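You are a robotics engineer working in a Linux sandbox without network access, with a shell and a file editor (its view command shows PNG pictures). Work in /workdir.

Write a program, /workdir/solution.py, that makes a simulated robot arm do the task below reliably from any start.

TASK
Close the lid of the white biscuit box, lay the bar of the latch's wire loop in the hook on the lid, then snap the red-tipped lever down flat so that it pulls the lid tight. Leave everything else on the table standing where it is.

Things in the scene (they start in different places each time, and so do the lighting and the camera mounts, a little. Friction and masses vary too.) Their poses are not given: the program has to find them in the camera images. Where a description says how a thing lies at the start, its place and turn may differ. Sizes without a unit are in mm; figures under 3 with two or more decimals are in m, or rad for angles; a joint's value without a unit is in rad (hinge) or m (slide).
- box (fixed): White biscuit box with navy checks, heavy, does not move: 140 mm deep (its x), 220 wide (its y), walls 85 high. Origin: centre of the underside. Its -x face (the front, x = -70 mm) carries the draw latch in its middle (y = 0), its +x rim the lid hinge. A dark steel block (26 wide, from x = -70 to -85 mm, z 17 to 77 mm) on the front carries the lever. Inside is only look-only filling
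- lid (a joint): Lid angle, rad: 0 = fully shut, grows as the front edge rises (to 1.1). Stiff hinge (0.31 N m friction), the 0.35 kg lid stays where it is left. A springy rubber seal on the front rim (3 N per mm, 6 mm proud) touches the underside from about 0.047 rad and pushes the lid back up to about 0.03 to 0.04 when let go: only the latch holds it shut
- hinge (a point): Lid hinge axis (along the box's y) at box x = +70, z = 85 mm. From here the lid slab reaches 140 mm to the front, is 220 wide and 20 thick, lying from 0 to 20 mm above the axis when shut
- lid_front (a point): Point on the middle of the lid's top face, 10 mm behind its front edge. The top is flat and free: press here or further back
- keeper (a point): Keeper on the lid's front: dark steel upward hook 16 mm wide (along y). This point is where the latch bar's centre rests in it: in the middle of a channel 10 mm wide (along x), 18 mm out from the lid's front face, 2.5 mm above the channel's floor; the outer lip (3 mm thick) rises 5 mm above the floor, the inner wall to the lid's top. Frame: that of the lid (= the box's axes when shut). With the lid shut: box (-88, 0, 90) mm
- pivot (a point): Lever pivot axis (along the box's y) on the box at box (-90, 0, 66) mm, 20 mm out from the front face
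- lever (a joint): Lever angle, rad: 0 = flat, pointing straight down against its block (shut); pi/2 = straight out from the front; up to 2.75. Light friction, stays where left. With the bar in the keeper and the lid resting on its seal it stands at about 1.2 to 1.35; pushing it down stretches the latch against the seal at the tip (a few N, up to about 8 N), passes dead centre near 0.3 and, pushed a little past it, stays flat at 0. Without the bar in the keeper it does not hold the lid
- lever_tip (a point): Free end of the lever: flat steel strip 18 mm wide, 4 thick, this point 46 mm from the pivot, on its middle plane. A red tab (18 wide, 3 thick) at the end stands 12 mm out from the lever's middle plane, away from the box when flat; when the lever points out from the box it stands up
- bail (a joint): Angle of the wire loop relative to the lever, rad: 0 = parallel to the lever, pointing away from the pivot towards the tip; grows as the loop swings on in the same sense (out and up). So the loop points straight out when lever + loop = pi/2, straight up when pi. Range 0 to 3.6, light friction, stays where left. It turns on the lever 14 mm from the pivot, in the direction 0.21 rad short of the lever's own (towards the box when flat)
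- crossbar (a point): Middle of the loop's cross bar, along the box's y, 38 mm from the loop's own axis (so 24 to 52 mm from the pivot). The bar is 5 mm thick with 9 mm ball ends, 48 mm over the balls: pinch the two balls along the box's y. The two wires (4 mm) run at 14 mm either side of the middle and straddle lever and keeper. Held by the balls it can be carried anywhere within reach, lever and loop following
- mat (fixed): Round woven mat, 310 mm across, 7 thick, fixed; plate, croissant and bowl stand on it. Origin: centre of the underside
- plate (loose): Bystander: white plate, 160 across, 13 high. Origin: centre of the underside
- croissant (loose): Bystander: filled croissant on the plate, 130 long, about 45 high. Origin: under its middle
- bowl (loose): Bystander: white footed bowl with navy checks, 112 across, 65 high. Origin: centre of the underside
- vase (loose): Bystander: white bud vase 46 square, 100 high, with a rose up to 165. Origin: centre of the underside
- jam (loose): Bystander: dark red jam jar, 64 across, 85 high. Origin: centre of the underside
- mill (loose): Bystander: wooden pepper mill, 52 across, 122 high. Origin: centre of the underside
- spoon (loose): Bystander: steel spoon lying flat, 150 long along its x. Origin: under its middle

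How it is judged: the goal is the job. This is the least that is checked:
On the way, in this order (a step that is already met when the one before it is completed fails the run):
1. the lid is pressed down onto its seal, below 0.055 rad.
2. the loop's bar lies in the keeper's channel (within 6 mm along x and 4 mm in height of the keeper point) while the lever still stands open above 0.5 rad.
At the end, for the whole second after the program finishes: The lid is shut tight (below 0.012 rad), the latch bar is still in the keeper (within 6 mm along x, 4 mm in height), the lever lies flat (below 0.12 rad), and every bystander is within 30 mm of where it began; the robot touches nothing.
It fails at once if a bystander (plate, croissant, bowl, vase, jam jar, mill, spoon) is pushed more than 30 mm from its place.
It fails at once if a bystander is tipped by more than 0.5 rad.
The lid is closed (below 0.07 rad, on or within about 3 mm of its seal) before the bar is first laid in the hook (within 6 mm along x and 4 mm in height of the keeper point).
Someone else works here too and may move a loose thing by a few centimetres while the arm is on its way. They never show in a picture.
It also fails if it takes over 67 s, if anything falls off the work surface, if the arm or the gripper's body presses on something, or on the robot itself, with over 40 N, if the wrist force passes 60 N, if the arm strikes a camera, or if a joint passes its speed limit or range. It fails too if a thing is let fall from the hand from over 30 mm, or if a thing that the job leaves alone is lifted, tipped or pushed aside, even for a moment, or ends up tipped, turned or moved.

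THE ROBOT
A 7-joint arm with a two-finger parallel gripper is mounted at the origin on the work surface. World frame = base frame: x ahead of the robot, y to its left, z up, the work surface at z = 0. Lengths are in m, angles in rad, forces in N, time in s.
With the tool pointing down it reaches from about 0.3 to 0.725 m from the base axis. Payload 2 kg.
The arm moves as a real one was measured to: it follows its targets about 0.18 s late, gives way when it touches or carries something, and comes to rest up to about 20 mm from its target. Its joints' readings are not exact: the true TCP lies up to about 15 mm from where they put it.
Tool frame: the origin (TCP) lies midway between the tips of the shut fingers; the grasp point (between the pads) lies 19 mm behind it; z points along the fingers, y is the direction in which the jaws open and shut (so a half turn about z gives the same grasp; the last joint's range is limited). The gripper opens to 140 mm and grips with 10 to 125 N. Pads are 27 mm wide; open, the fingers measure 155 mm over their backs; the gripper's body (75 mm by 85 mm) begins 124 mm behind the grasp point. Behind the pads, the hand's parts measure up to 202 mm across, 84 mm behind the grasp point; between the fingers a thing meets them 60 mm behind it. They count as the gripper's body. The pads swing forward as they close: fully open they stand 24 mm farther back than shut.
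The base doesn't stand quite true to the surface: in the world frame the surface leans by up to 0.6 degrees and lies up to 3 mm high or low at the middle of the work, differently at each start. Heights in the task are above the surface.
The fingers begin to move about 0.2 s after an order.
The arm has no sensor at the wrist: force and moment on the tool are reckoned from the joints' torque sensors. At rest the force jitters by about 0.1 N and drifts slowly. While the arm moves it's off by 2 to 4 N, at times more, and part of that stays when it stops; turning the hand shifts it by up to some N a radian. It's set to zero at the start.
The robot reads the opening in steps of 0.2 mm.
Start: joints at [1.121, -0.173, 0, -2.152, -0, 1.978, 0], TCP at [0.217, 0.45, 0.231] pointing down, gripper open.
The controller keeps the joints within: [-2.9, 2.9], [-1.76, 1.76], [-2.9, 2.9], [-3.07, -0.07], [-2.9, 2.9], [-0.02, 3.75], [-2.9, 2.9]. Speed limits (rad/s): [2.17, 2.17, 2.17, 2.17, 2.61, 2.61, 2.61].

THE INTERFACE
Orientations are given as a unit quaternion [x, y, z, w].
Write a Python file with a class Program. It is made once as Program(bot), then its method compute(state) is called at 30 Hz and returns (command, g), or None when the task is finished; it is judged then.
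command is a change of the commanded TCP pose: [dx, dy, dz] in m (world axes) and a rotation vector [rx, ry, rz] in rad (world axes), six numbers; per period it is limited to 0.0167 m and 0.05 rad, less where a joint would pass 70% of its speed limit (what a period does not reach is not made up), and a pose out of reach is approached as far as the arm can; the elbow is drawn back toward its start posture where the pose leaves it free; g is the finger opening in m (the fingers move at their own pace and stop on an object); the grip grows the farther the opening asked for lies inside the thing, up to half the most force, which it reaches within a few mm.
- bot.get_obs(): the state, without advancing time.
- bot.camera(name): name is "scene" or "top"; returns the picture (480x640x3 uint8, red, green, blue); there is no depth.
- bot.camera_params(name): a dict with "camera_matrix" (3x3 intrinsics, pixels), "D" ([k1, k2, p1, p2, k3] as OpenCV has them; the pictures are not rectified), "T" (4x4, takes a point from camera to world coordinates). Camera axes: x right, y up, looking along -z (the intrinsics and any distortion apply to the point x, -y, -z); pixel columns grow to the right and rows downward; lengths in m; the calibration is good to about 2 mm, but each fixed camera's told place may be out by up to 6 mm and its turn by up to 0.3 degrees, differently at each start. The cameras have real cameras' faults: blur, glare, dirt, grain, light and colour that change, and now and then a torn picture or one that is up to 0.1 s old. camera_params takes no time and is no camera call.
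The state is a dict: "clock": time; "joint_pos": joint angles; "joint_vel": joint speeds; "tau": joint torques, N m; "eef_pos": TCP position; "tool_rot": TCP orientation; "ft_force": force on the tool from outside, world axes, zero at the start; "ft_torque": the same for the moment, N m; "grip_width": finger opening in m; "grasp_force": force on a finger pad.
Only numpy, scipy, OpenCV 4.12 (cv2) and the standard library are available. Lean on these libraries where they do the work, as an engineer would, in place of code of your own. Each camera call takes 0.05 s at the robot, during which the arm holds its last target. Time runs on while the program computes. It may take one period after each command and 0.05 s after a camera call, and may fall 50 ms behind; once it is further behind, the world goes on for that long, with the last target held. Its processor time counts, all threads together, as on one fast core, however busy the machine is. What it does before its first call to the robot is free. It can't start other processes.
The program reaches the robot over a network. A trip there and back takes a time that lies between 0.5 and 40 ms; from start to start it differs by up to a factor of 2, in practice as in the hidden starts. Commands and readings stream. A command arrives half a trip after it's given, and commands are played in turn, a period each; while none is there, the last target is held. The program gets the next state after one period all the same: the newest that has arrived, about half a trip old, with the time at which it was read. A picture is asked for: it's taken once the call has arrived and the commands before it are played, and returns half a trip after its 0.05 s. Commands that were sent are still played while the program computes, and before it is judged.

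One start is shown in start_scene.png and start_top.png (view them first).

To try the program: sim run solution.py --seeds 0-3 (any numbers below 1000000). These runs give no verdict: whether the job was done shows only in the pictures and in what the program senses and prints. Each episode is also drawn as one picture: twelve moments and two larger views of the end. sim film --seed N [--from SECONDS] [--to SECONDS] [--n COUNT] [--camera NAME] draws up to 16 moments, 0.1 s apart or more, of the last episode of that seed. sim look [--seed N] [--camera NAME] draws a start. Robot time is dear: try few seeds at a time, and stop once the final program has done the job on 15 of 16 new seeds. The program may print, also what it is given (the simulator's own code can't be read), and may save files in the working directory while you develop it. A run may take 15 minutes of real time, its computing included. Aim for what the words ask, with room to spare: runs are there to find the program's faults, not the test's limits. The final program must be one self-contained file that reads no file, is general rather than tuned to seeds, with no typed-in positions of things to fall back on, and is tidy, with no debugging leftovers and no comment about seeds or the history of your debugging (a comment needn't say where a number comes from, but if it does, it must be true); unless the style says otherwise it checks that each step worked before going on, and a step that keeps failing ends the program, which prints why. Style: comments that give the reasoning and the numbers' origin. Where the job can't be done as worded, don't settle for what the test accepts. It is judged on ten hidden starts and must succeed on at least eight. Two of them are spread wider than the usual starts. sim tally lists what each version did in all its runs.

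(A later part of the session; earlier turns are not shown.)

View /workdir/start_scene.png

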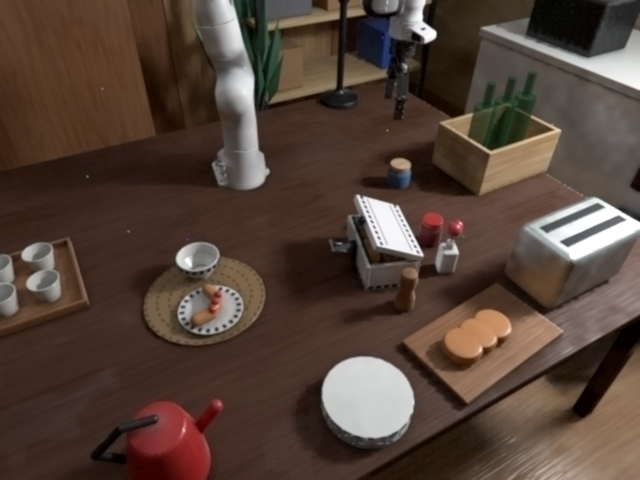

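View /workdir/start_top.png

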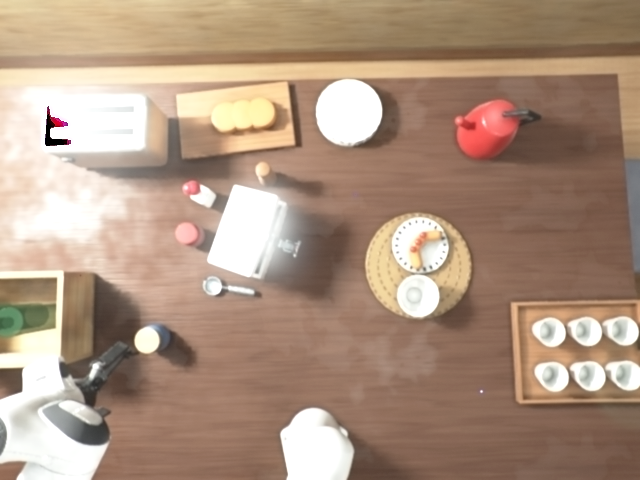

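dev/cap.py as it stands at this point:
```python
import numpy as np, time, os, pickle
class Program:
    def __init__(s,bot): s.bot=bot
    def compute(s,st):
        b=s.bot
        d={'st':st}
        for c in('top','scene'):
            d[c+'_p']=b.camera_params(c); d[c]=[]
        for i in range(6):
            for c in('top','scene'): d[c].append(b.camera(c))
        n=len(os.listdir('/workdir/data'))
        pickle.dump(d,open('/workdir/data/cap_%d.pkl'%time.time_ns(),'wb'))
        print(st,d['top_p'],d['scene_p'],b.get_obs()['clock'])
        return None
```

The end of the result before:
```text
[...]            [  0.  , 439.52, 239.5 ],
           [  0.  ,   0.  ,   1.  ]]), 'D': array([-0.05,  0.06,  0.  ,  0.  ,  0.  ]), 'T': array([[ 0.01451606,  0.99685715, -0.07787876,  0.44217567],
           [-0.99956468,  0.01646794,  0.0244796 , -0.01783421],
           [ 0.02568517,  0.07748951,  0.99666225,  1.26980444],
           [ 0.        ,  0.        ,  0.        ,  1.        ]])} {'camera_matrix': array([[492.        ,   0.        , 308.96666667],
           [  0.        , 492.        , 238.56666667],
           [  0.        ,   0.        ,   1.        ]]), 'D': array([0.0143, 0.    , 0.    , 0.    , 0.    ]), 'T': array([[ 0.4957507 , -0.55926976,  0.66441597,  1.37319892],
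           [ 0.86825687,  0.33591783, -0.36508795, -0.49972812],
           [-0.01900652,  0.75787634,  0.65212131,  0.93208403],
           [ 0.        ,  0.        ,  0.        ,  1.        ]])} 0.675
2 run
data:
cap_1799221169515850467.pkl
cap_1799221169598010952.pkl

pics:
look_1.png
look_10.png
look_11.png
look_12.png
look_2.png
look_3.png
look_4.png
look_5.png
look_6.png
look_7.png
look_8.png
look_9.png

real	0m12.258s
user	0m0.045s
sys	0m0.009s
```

```bash
cd /workdir; rm data/*; sed -i '/print(st/d' dev/cap.py; for s in $(seq 0 15); do sim run dev/cap.py --seeds $s >/dev/null; mv data/cap_* data/s$s.pkl; done; ls data
cat > dev/common.py <<'E'
import pickle,numpy as np,cv2
def load(s):
    d=pickle.load(open(f'/workdir/data/s{s}.pkl','rb')); return d
def proj(p,X):
    X=np.asarray(X,float); T=p['T']; c=(X-T[:3,3])@T[:3,:3]
    x=c[...,0]/-c[...,2]; y=c[...,1]/c[...,2]; r=x*x+y*y; D=p['D']; f=1+D[0]*r+D[1]*r*r
    K=p['camera_matrix']; return np.stack([K[0,0]*x*f+K[0,2],K[1,1]*y*f+K[1,2]],-1)
E
python3 -c "
import sys;sys.path.insert(0,'dev')
from common import *
for c in ('top','scene'):
  o=[]
  for s in range(16):
    d=load(s); im=np.median(d[c],0).astype('uint8'); u,v=proj(d[c+'_p'],[.53,.06,.08]).astype(int)
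    o.append(cv2.resize(im[v-75:v+75,u-75:u+75,::-1],None,fx=3,fy=3,interpolation=cv2.INTER_CUBIC))
  cv2.imwrite(c+'_m.png',np.vstack([np.hstack(o[4*k:4*k+4]) for k in range(4)]))
"
```

View /workdir/top_m.png

View /workdir/scene_m.png

```text
s0.pkl
s1.pkl
s10.pkl
s11.pkl
s12.pkl
s13.pkl
s14.pkl
s15.pkl
s2.pkl
s3.pkl
s4.pkl
s5.pkl
s6.pkl
s7.pkl
s8.pkl
s9.pkl
```

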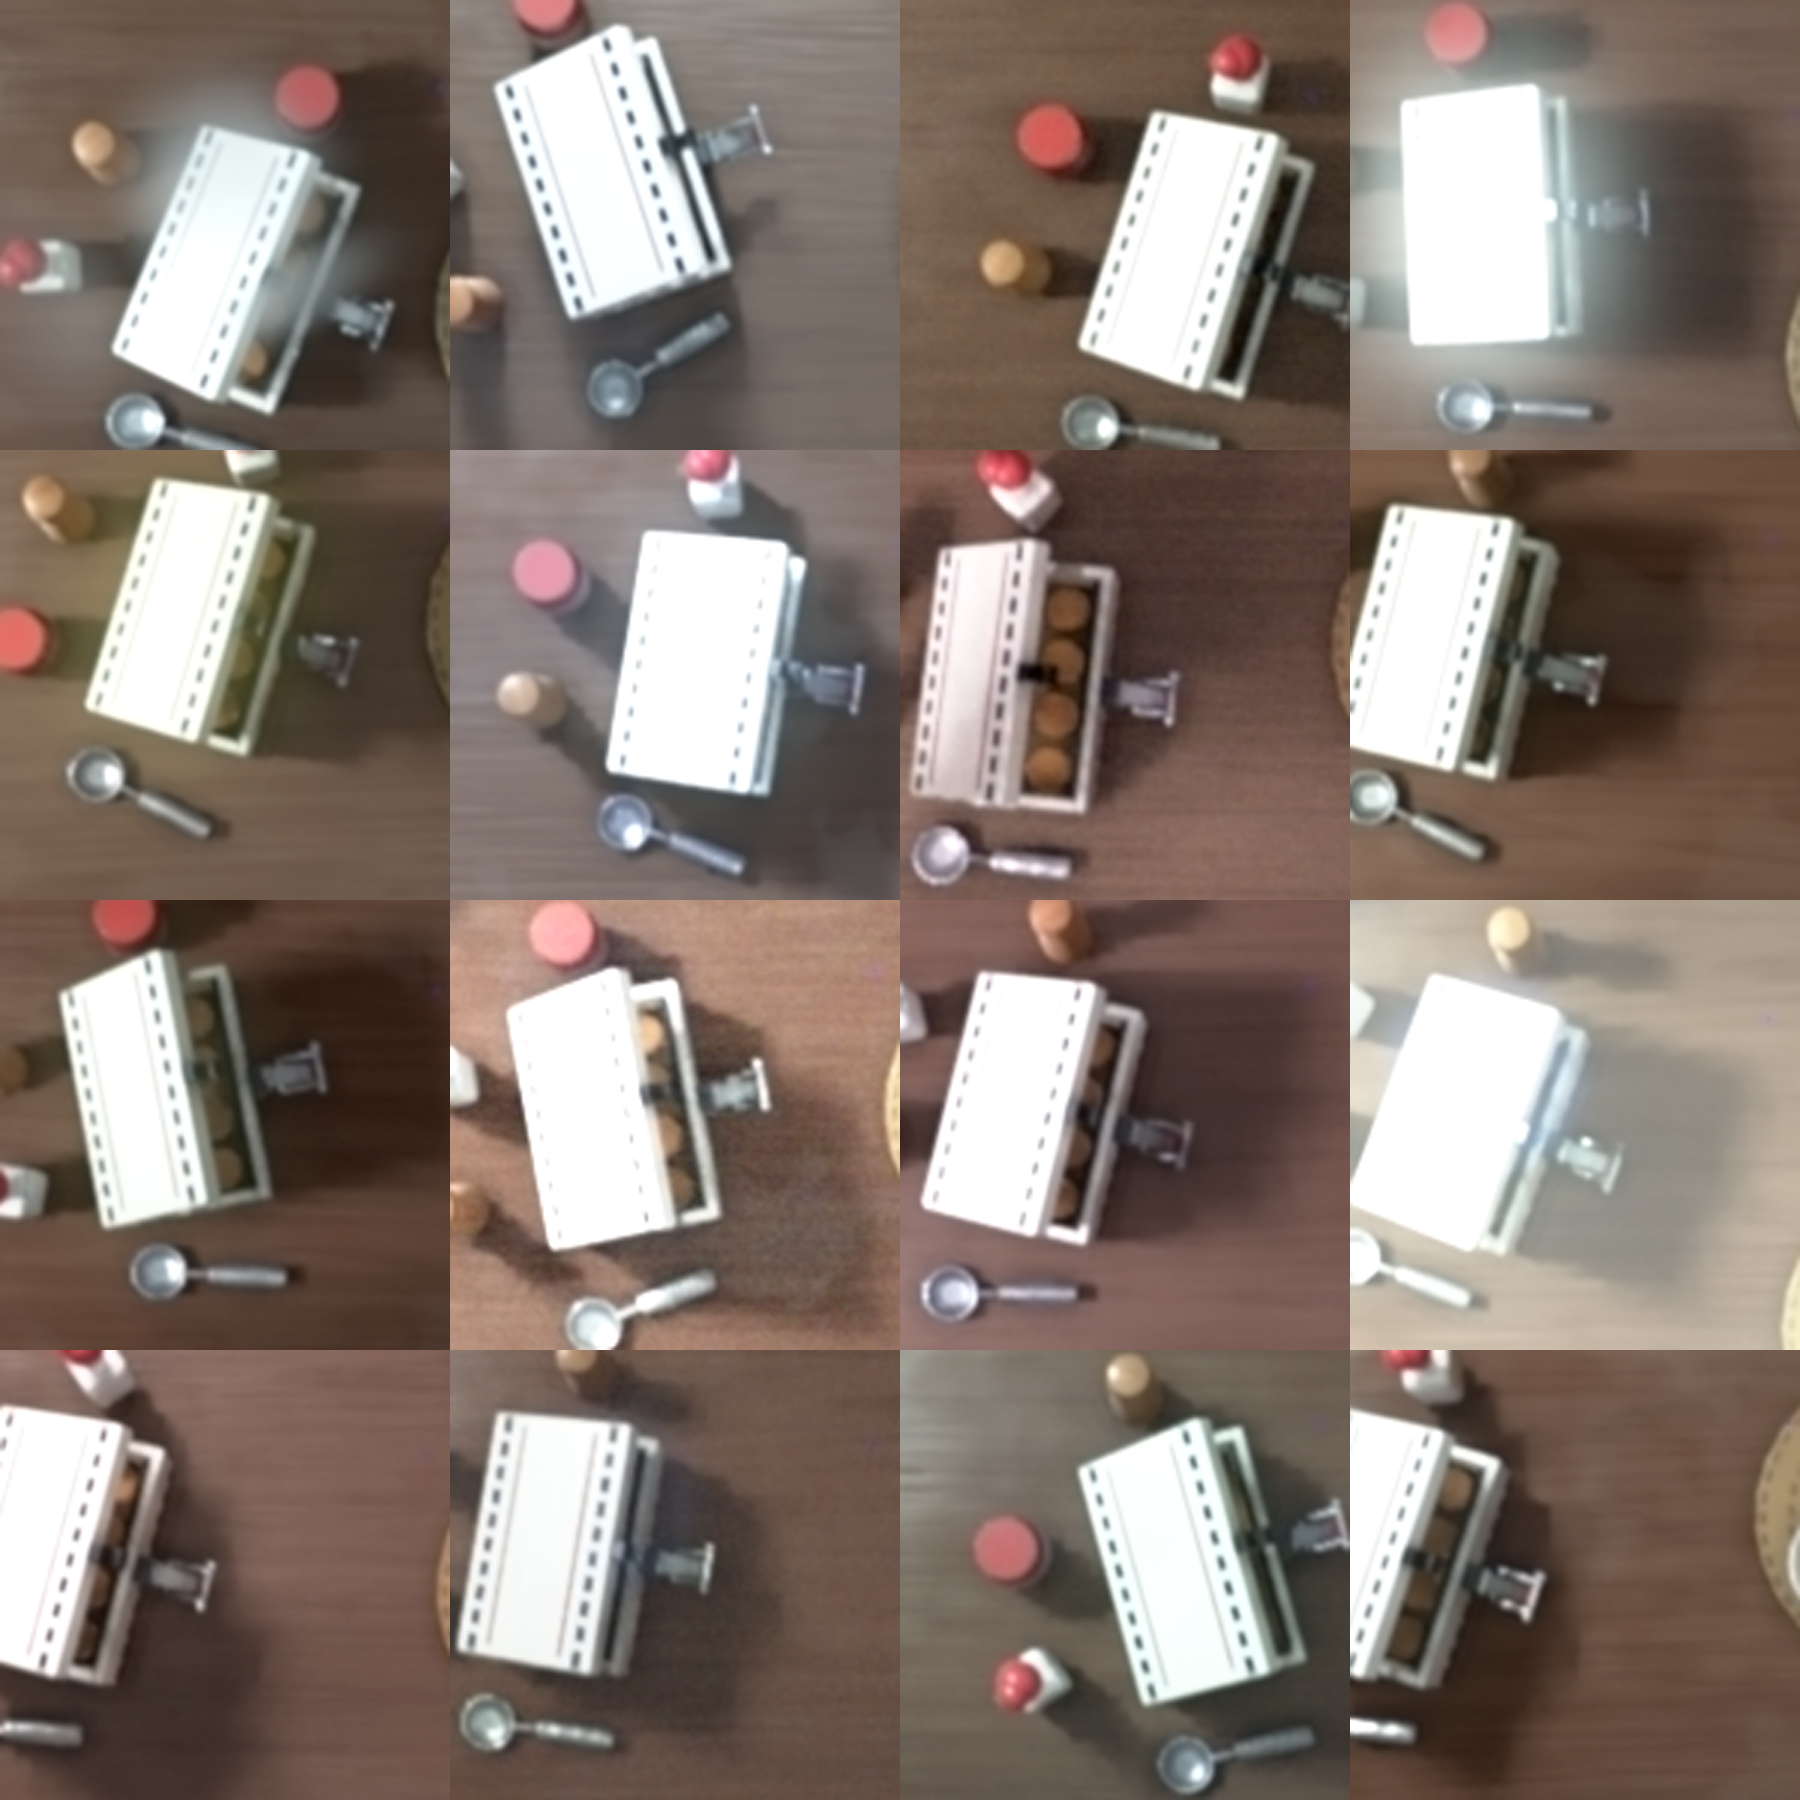

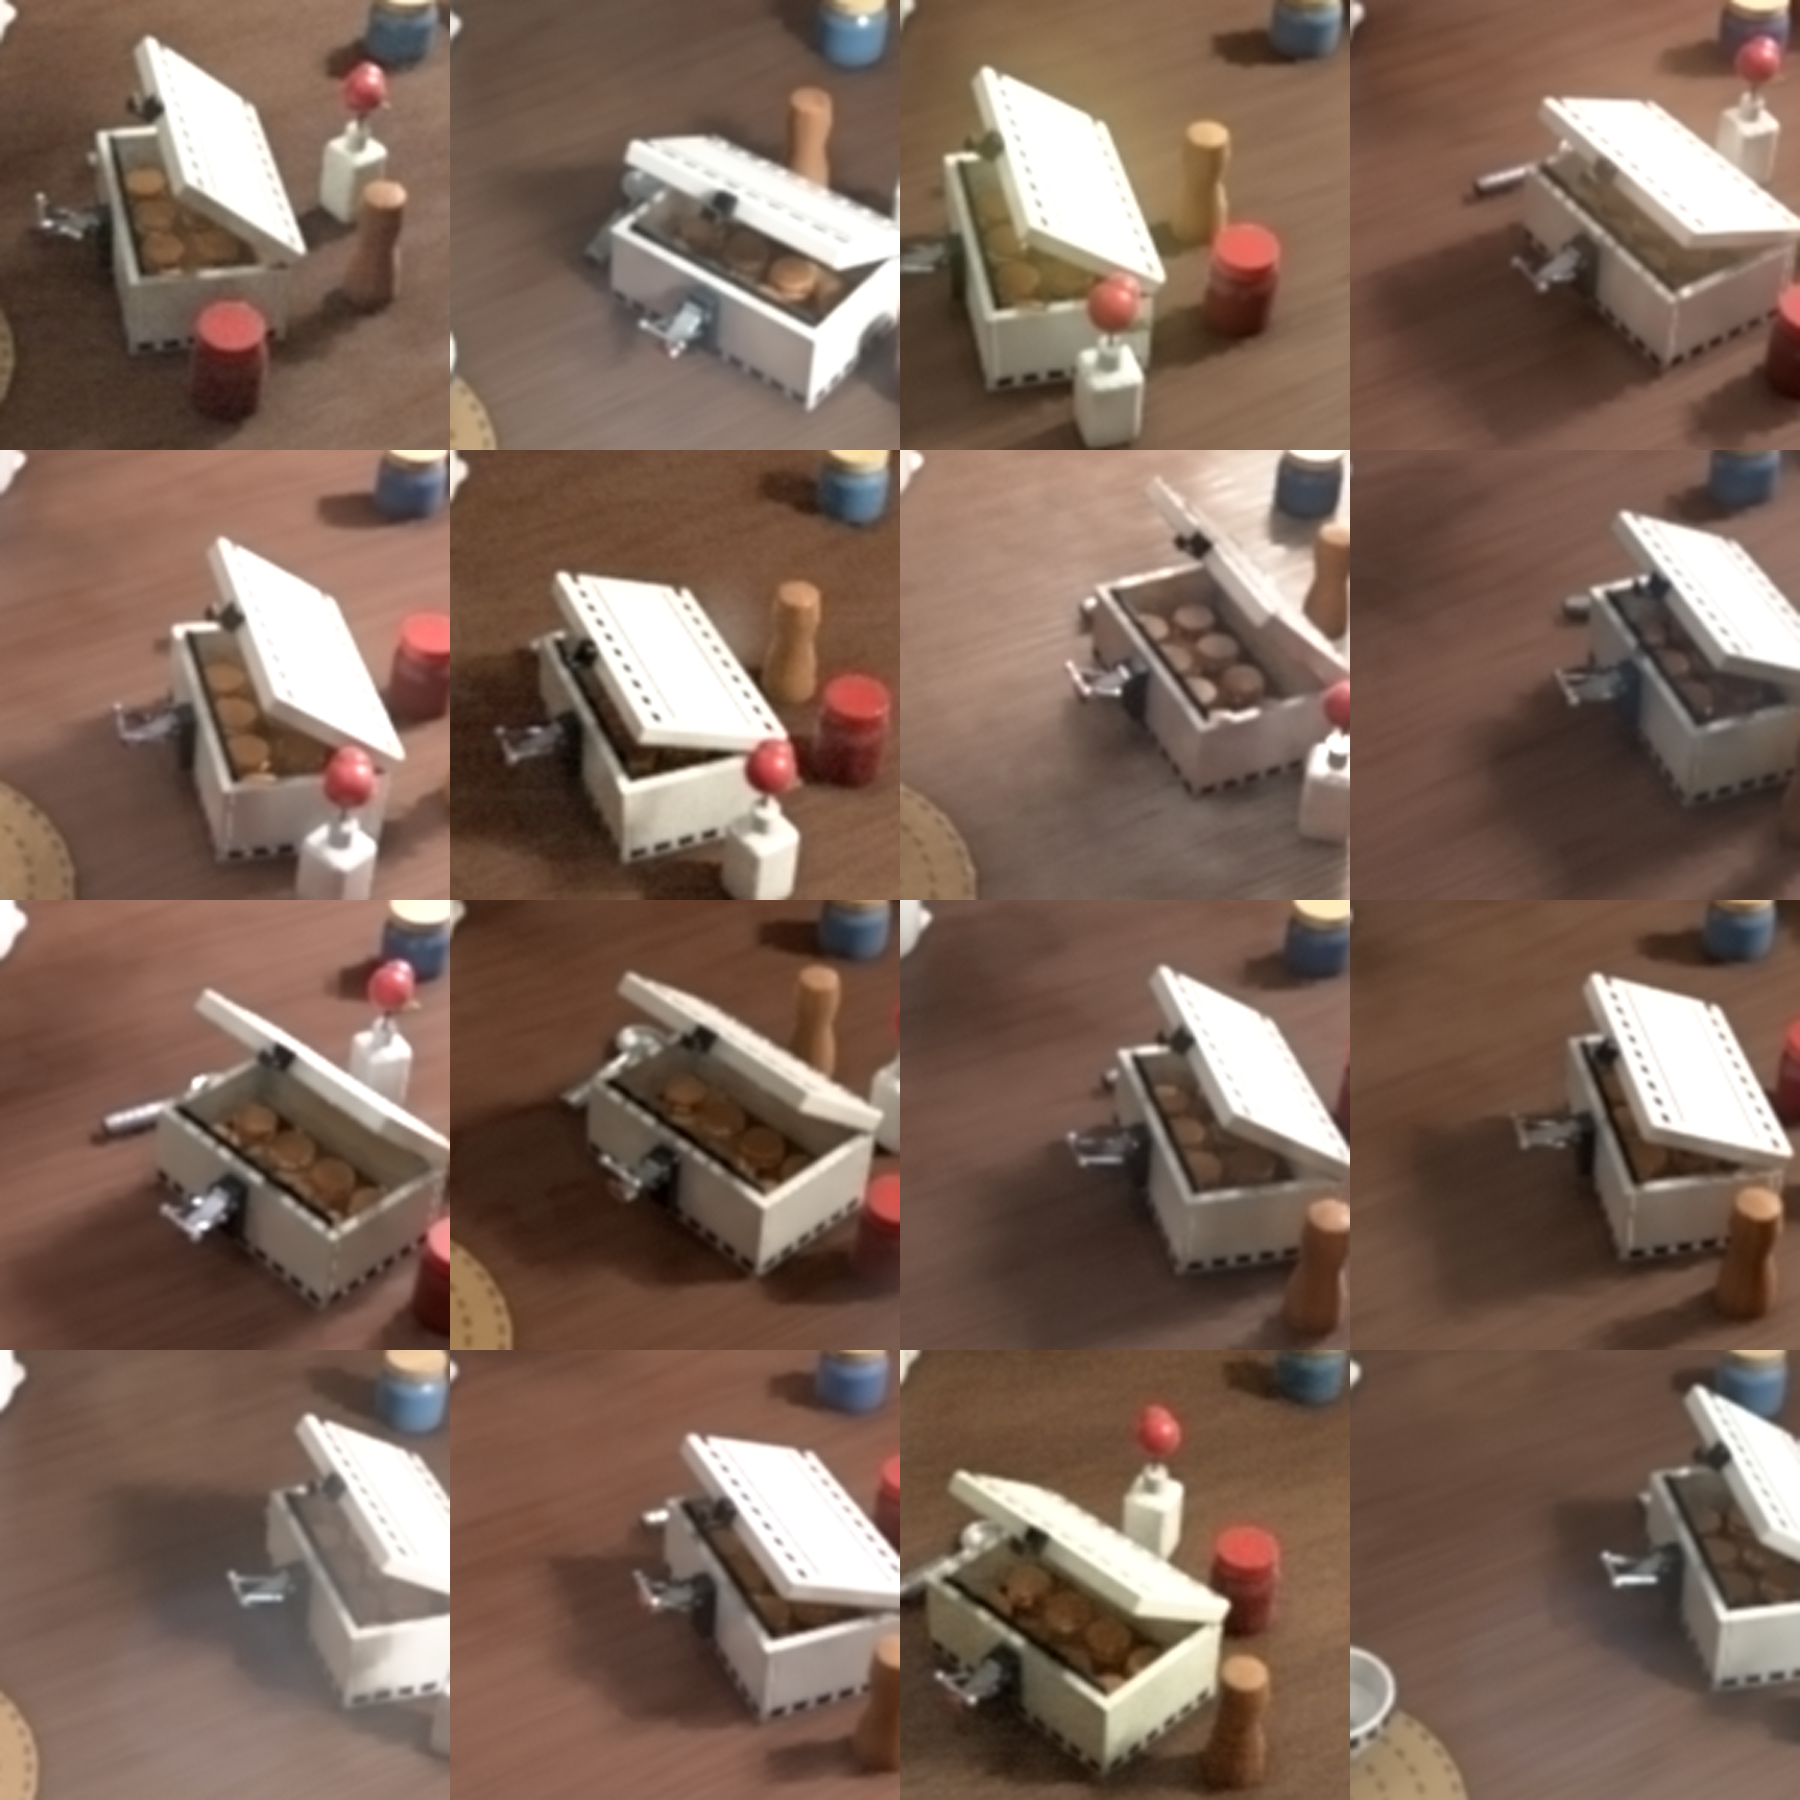

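```bash
cd /workdir; cat > dev/vision.py <<'E'
import cv2
import numpy as np
from scipy.ndimage import map_coordinates
from scipy.optimize import least_squares
from scipy.spatial.transform import Rotation

MM = 1e-3

# Geometry from the task sheet, in the box's frame (x to the back, z up).
BODY = np.array([[-70, -110, 0], [70, 110, 85]]) * MM      # opposite corners
LID = np.array([[-70, -110, 85], [70, 110, 105]]) * MM     # when shut
HINGE = np.array([70, 0, 85]) * MM
PIVOT = np.array([-90, 0, 66]) * MM
KEEPER = np.array([-88, 0, 90]) * MM                       # when shut
CRANK, CRANK_LAG, LOOP = 14 * MM, 0.21, 38 * MM            # pivot -> loop axis -> bar
BALL_SPAN = 48 * MM


def rot_y(angle):
    return Rotation.from_rotvec([0, angle, 0]).as_matrix()


def rot_z(angle):
    return Rotation.from_rotvec([0, 0, angle]).as_matrix()


def on_lid(points, lid):
    """Where points given for the shut lid lie when it is open by `lid`."""
    return (points - HINGE) @ rot_y(lid).T + HINGE


def ray(angle):
    """Unit vector at a lever angle: 0 is down, pi/2 out from the front."""
    angle = np.asarray(angle, float)
    return np.stack([-np.sin(angle), 0 * angle, -np.cos(angle)], -1)


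class View:
    """One camera's picture of the still scene, with its calibration."""

    def __init__(self, frames, params):
        # The median over frames removes grain and the odd torn picture.
        self.rgb = np.median(frames, axis=0).astype(np.float32)
        # White and steel are bright in every channel; the brown table is not.
        self.white = self.rgb.min(axis=2)
        self.K, self.D = params["camera_matrix"], params["D"]
        self.axes = params["T"][:3, :3] * [1, -1, -1]      # OpenCV's camera axes
        self.eye = params["T"][:3, 3].copy()

    def project(self, points):
        p = (points - self.eye) @ self.axes
        xy = p[..., :2] / p[..., 2:]
        r2 = (xy ** 2).sum(-1, keepdims=True)
        xy = xy * (1 + r2 * (self.D[0] + r2 * (self.D[1] + r2 * self.D[4])))
        return xy * np.diag(self.K)[:2] + self.K[:2, 2]

    def on_plane(self, pixels, height):
        xy = cv2.undistortPoints(np.float64(pixels).reshape(-1, 1, 2), self.K, self.D)[:, 0]
        rays = np.c_[xy, np.ones(len(xy))] @ self.axes.T
        return self.eye + rays * (height - self.eye[2]) / rays[:, 2:]


def sample(image, pixels):
    return map_coordinates(image, [pixels[..., 1], pixels[..., 0]], order=1, mode="nearest")


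def blocked(points, eye, corners):
    """Whether the cuboid lies on each point's line of sight, in front or behind."""
    t = (corners[:, None] - eye) / (points - eye)
    near, far = t.min(0).max(1), t.max(0).min(1)
    return near < far, near


def outline(corners, eye, spacing=10 * MM):
    """Points on a cuboid's silhouette as seen from `eye`, and their edges' directions."""
    faces = np.array([eye < corners[0], eye > corners[1]])
    points, along = [], []
    for k in range(3):
        i, j = (k + 1) % 3, (k + 2) % 3
        steps = np.arange(corners[0, k] + spacing / 2, corners[1, k], spacing)
        for a, b in np.ndindex(2, 2):
            if faces[a, i] != faces[b, j]:
                p = np.empty((len(steps), 3))
                p[:, k], p[:, i], p[:, j] = steps, corners[a, i], corners[b, j]
                points.append(p)
                along.append(np.tile(np.eye(3)[k], (len(steps), 1)))
    return np.vstack(points), np.vstack(along)


class BoxFit:
    """The box's pose and lid angle, fitted to its outline in both pictures.

    The parameters are x, y, z, yaw and lid, then for each view a shift of the
    picture (2, in pixels: the mount's error) and a swell of white areas (bloom).
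    """

    def __init__(self, views, x, y, yaw, lid):
        self.views = views
        self.p = np.r_[x, y, 0.0, yaw, lid, np.zeros(3 * len(views))]
        self.score = 0.0

    def pixels(self, i, points, p=None):
        p = self.p if p is None else p
        return self.views[i].project(points @ rot_z(p[3]).T + p[:3]) + p[5 + 3 * i:7 + 3 * i]

    def edge_pixels(self, i, points, is_lid, p=None):
        lid = (self.p if p is None else p)[4]
        return self.pixels(i, np.where(is_lid[:, None], on_lid(points, lid), points), p)

    def edges(self, i):
        """Visible outline points of body and lid, with outward normals in the picture."""
        lid = self.p[4]
        eye = (self.views[i].eye - self.p[:3]) @ rot_z(self.p[3])
        eye_lid = on_lid(eye, -lid)
        body, body_along = outline(BODY, eye)
        slab, slab_along = outline(LID, eye_lid)
        # Where the two parts overlap in the picture white meets white: no edge to use.
        body_ok = ~blocked(on_lid(body, -lid), eye_lid, LID)[0]
        slab_ok = ~blocked(on_lid(slab, lid), eye, BODY)[0]
        points = np.vstack([body[body_ok], slab[slab_ok]])
        along = np.vstack([body_along[body_ok], slab_along[slab_ok]])
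        is_lid = np.arange(len(points)) >= body_ok.sum()
        uv = self.edge_pixels(i, points, is_lid)
        normal = (self.edge_pixels(i, points + MM * along, is_lid) - uv)[:, ::-1] * [1, -1]
        normal /= np.linalg.norm(normal, axis=1, keepdims=True)
        middle = self.edge_pixels(i, np.where(is_lid[:, None], LID.mean(0), BODY.mean(0)), is_lid)
        normal *= np.sign(((uv - middle) * normal).sum(1, keepdims=True))
        return points, is_lid, uv, normal

    def refine(self, reach):
        """Find the white-to-dark step within `reach` pixels of each point, and fit to those."""
        offsets = np.arange(-reach, reach + 0.01, 0.25)
        found = []
        for i, view in enumerate(self.views):
            points, is_lid, uv, normal = self.edges(i)
            line = uv[:, None] + offsets[:, None] * normal[:, None]
            inner = sample(view.white, line - normal[:, None])
            outer = sample(view.white, line + normal[:, None])
            step = inner - outer
            best = (step * np.exp(-0.5 * (offsets / reach) ** 2)).argmax(1)
            rows = np.arange(len(uv))
            weight = np.clip(step[rows, best] / 30, 0, 1)
            found.append((points, is_lid, line[rows, best], normal, weight))

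        def misses(p):
            return [((self.edge_pixels(i, pts, is_lid, p) - uv) * n).sum(1) + p[7 + 3 * i]
                    for i, (pts, is_lid, uv, n, _) in enumerate(found)]

        def residuals(p):
            # Priors, one sigma: surface height 2 mm, mounts 2 px (6 mm at 1.3 m), swell 0.3 px.
            prior = np.r_[p[2] / (2 * MM), p[5:] / np.tile([2, 2, 0.3], len(found))]
            return np.concatenate([m * f[4] for m, f in zip(misses(p), found)] + [0.5 * prior])

        scale = np.r_[[3 * MM] * 3, 0.02, 0.02, np.ones(len(self.p) - 5)]
        self.p = least_squares(residuals, self.p, loss="soft_l1", f_scale=0.5, x_scale=scale,
                               max_nfev=5).x
        # The share of the outline that lies on a real edge, in the worse of the views.
        self.score = min(np.mean(f[4] * (np.abs(m) < 1)) for m, f in zip(misses(self.p), found))
        return self


def lid_candidates(top):
    """Centres and headings of white rectangles of about the lid's size in the top view."""
    found = []
    for level in range(250, 90, -20):
        mask = cv2.morphologyEx(np.uint8(top.white > level), cv2.MORPH_CLOSE, np.ones((3, 3)))
        mask = cv2.morphologyEx(mask, cv2.MORPH_OPEN, np.ones((7, 7)))
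        for contour in cv2.findContours(mask, cv2.RETR_LIST, cv2.CHAIN_APPROX_SIMPLE)[0]:
            if cv2.contourArea(contour) < 1000:
                continue
            xy = np.float32(top.on_plane(contour, 0.13)[:, :2])
            centre, (a, b), turn = cv2.minAreaRect(xy)
            fill = cv2.contourArea(xy) / (a * b)
            if 0.19 < max(a, b) < 0.25 and 0.06 < min(a, b) < 0.17 and fill > 0.8:
                found.append((fill, np.array(centre), np.radians(turn) + (a > b) * np.pi / 2))
    kept = []
    for _, centre, yaw in sorted(found, key=lambda c: -c[0]):
        if all(np.linalg.norm(centre - other) > 0.03 for other, _ in kept):
            kept.append((centre, yaw))
    return kept[:4]


def find_box(views):
    """The best fit over all candidates, either way round and at several lid angles."""
    fits = []
    for centre, heading in lid_candidates(views[0]):
        for yaw in (heading, heading + np.pi):
            for lid in (0.1, 0.35, 0.6, 0.85):
                x, y = centre - (rot_z(yaw) @ on_lid(LID.mean(0), lid))[:2]
                fits.append(BoxFit(views, x, y, yaw, lid).refine(7))
    fits.sort(key=lambda fit: -fit.score)
    fits = [fit.refine(5).refine(3).refine(2) for fit in fits[:3]]
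    return max(fits, key=lambda fit: fit.score, default=None)
E
cat > dev/tv.py <<'E'
import sys,time;sys.path.insert(0,'dev')
from common import load
from vision import *
import pickle
o=[[],[]];z=[[],[]]
for s in range(16):
    d=load(s); t=time.process_time(); V=[View(d[c],d[c+'_p']) for c in('top','scene')]
    f=find_box(V); print(s,len(lid_candidates(V[0])),f.p.round(3),round(f.score,2),round(time.process_time()-t,2))
    for i in range(2):
        u,v=f.pixels(i,np.array([-.02,0,.08])).astype(int)-75
        im=cv2.resize(V[i].rgb[v:v+150,u:u+150,::-1].astype('uint8'),None,fx=3,fy=3,interpolation=cv2.INTER_CUBIC)
        for q in f.edges(i)[2]: cv2.circle(im,tuple(((q-[u,v]+.5)*3-.5).round().astype(int)),1,(0,0,255),-1)
        o[i].append(im)
        u,v=f.pixels(i,np.array([-.115,0,.066])).astype(int)-22
        z[i].append(cv2.resize(V[i].rgb[v:v+44,u:u+44,::-1].astype('uint8'),None,fx=6,fy=6,interpolation=cv2.INTER_CUBIC))
cv2.imwrite('scene_m.png',np.vstack([np.hstack(o[1][4*k:4*k+4]) for k in range(4)]))
cv2.imwrite('top_m.png',np.vstack([np.hstack(o[0][4*k:4*k+4]) for k in range(4)]))
cv2.imwrite('z.png',np.vstack([np.hstack(z[i][8*k:8*k+8]) for k in range(2) for i in range(2)]))
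E
export OMP_NUM_THREADS=1 OPENBLAS_NUM_THREADS=1; python3 -c "import numpy as np;np.set_printoptions(suppress=True,linewidth=200);exec(open('dev/tv.py').read())"
```

View /workdir/scene_m.png

View /workdir/z.png

```text
0 1 [ 0.487  0.041  0.002  1.205  0.696 -1.128 -0.76   0.288  1.781 -2.688 -0.1  ] 0.77 0.4
1 1 [ 0.567  0.123 -0.001  1.91   0.465  2.228 -4.358 -0.04  -0.095  4.137 -0.412] 0.71 0.31
2 1 [ 0.502 -0.011  0.001  1.268  0.608 -0.568 -0.25   0.348  0.685 -2.358 -0.168] 0.82 0.43
3 1 [ 0.538  0.131  0.007  1.65   0.424 -2.352  0.861  0.046  2.622  0.625 -1.334] 0.7 0.44
4 1 [ 0.58   0.077  0.002  1.252  0.698 -0.266 -1.116 -0.279  1.036 -0.592 -0.316] 0.67 0.37
5 1 [ 0.543  0.029  0.001  1.416  0.432 -0.32  -0.138  0.164 -0.092  0.801 -0.478] 0.72 0.32
6 1 [ 0.513  0.14   0.008  1.477  0.764 -6.301 -4.26  -0.393  6.48  -0.48  -0.902] 0.51 0.39
7 1 [ 0.552  0.18   0.004  1.375  0.542  0.266 -2.011 -0.032  3.317 -1.027 -0.939] 0.65 0.29
8 1 [ 0.553  0.125 -0.002  1.788  0.715  4.419 -2.946  0.04  -1.02   3.861 -0.337] 0.75 0.29
9 1 [ 0.545  0.108  0.005  1.785  0.67  -1.552  1.081  0.308 -2.13  -2.078 -0.212] 0.73 0.3
10 1 [ 0.538  0.143  0.001  1.31   0.562 -0.144 -4.518  0.131  4.501  0.921 -0.371] 0.72 0.3
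11 1 [ 0.539  0.155  0.001  1.224  0.475 -1.228 -0.997  0.198  0.063  2.866 -0.6  ] 0.68 0.29
12 1 [ 0.558  0.208  0.     1.341  0.501 -2.769  1.528  0.137  0.293  1.583 -0.196] 0.72 0.29
13 1 [ 0.564  0.159  0.004  1.399  0.433 -2.133  1.429 -0.1   -1.773 -1.489 -1.096] 0.68 0.32
14 1 [ 0.545  0.001  0.002  1.851  0.413  0.688  0.843  0.655 -2.524 -2.564 -0.475] 0.63 0.29
15 1 [ 0.573  0.227  0.004  1.239  0.669 -2.411  4.918 -0.021  0.481 -1.959 -0.834] 0.65 0.32
```

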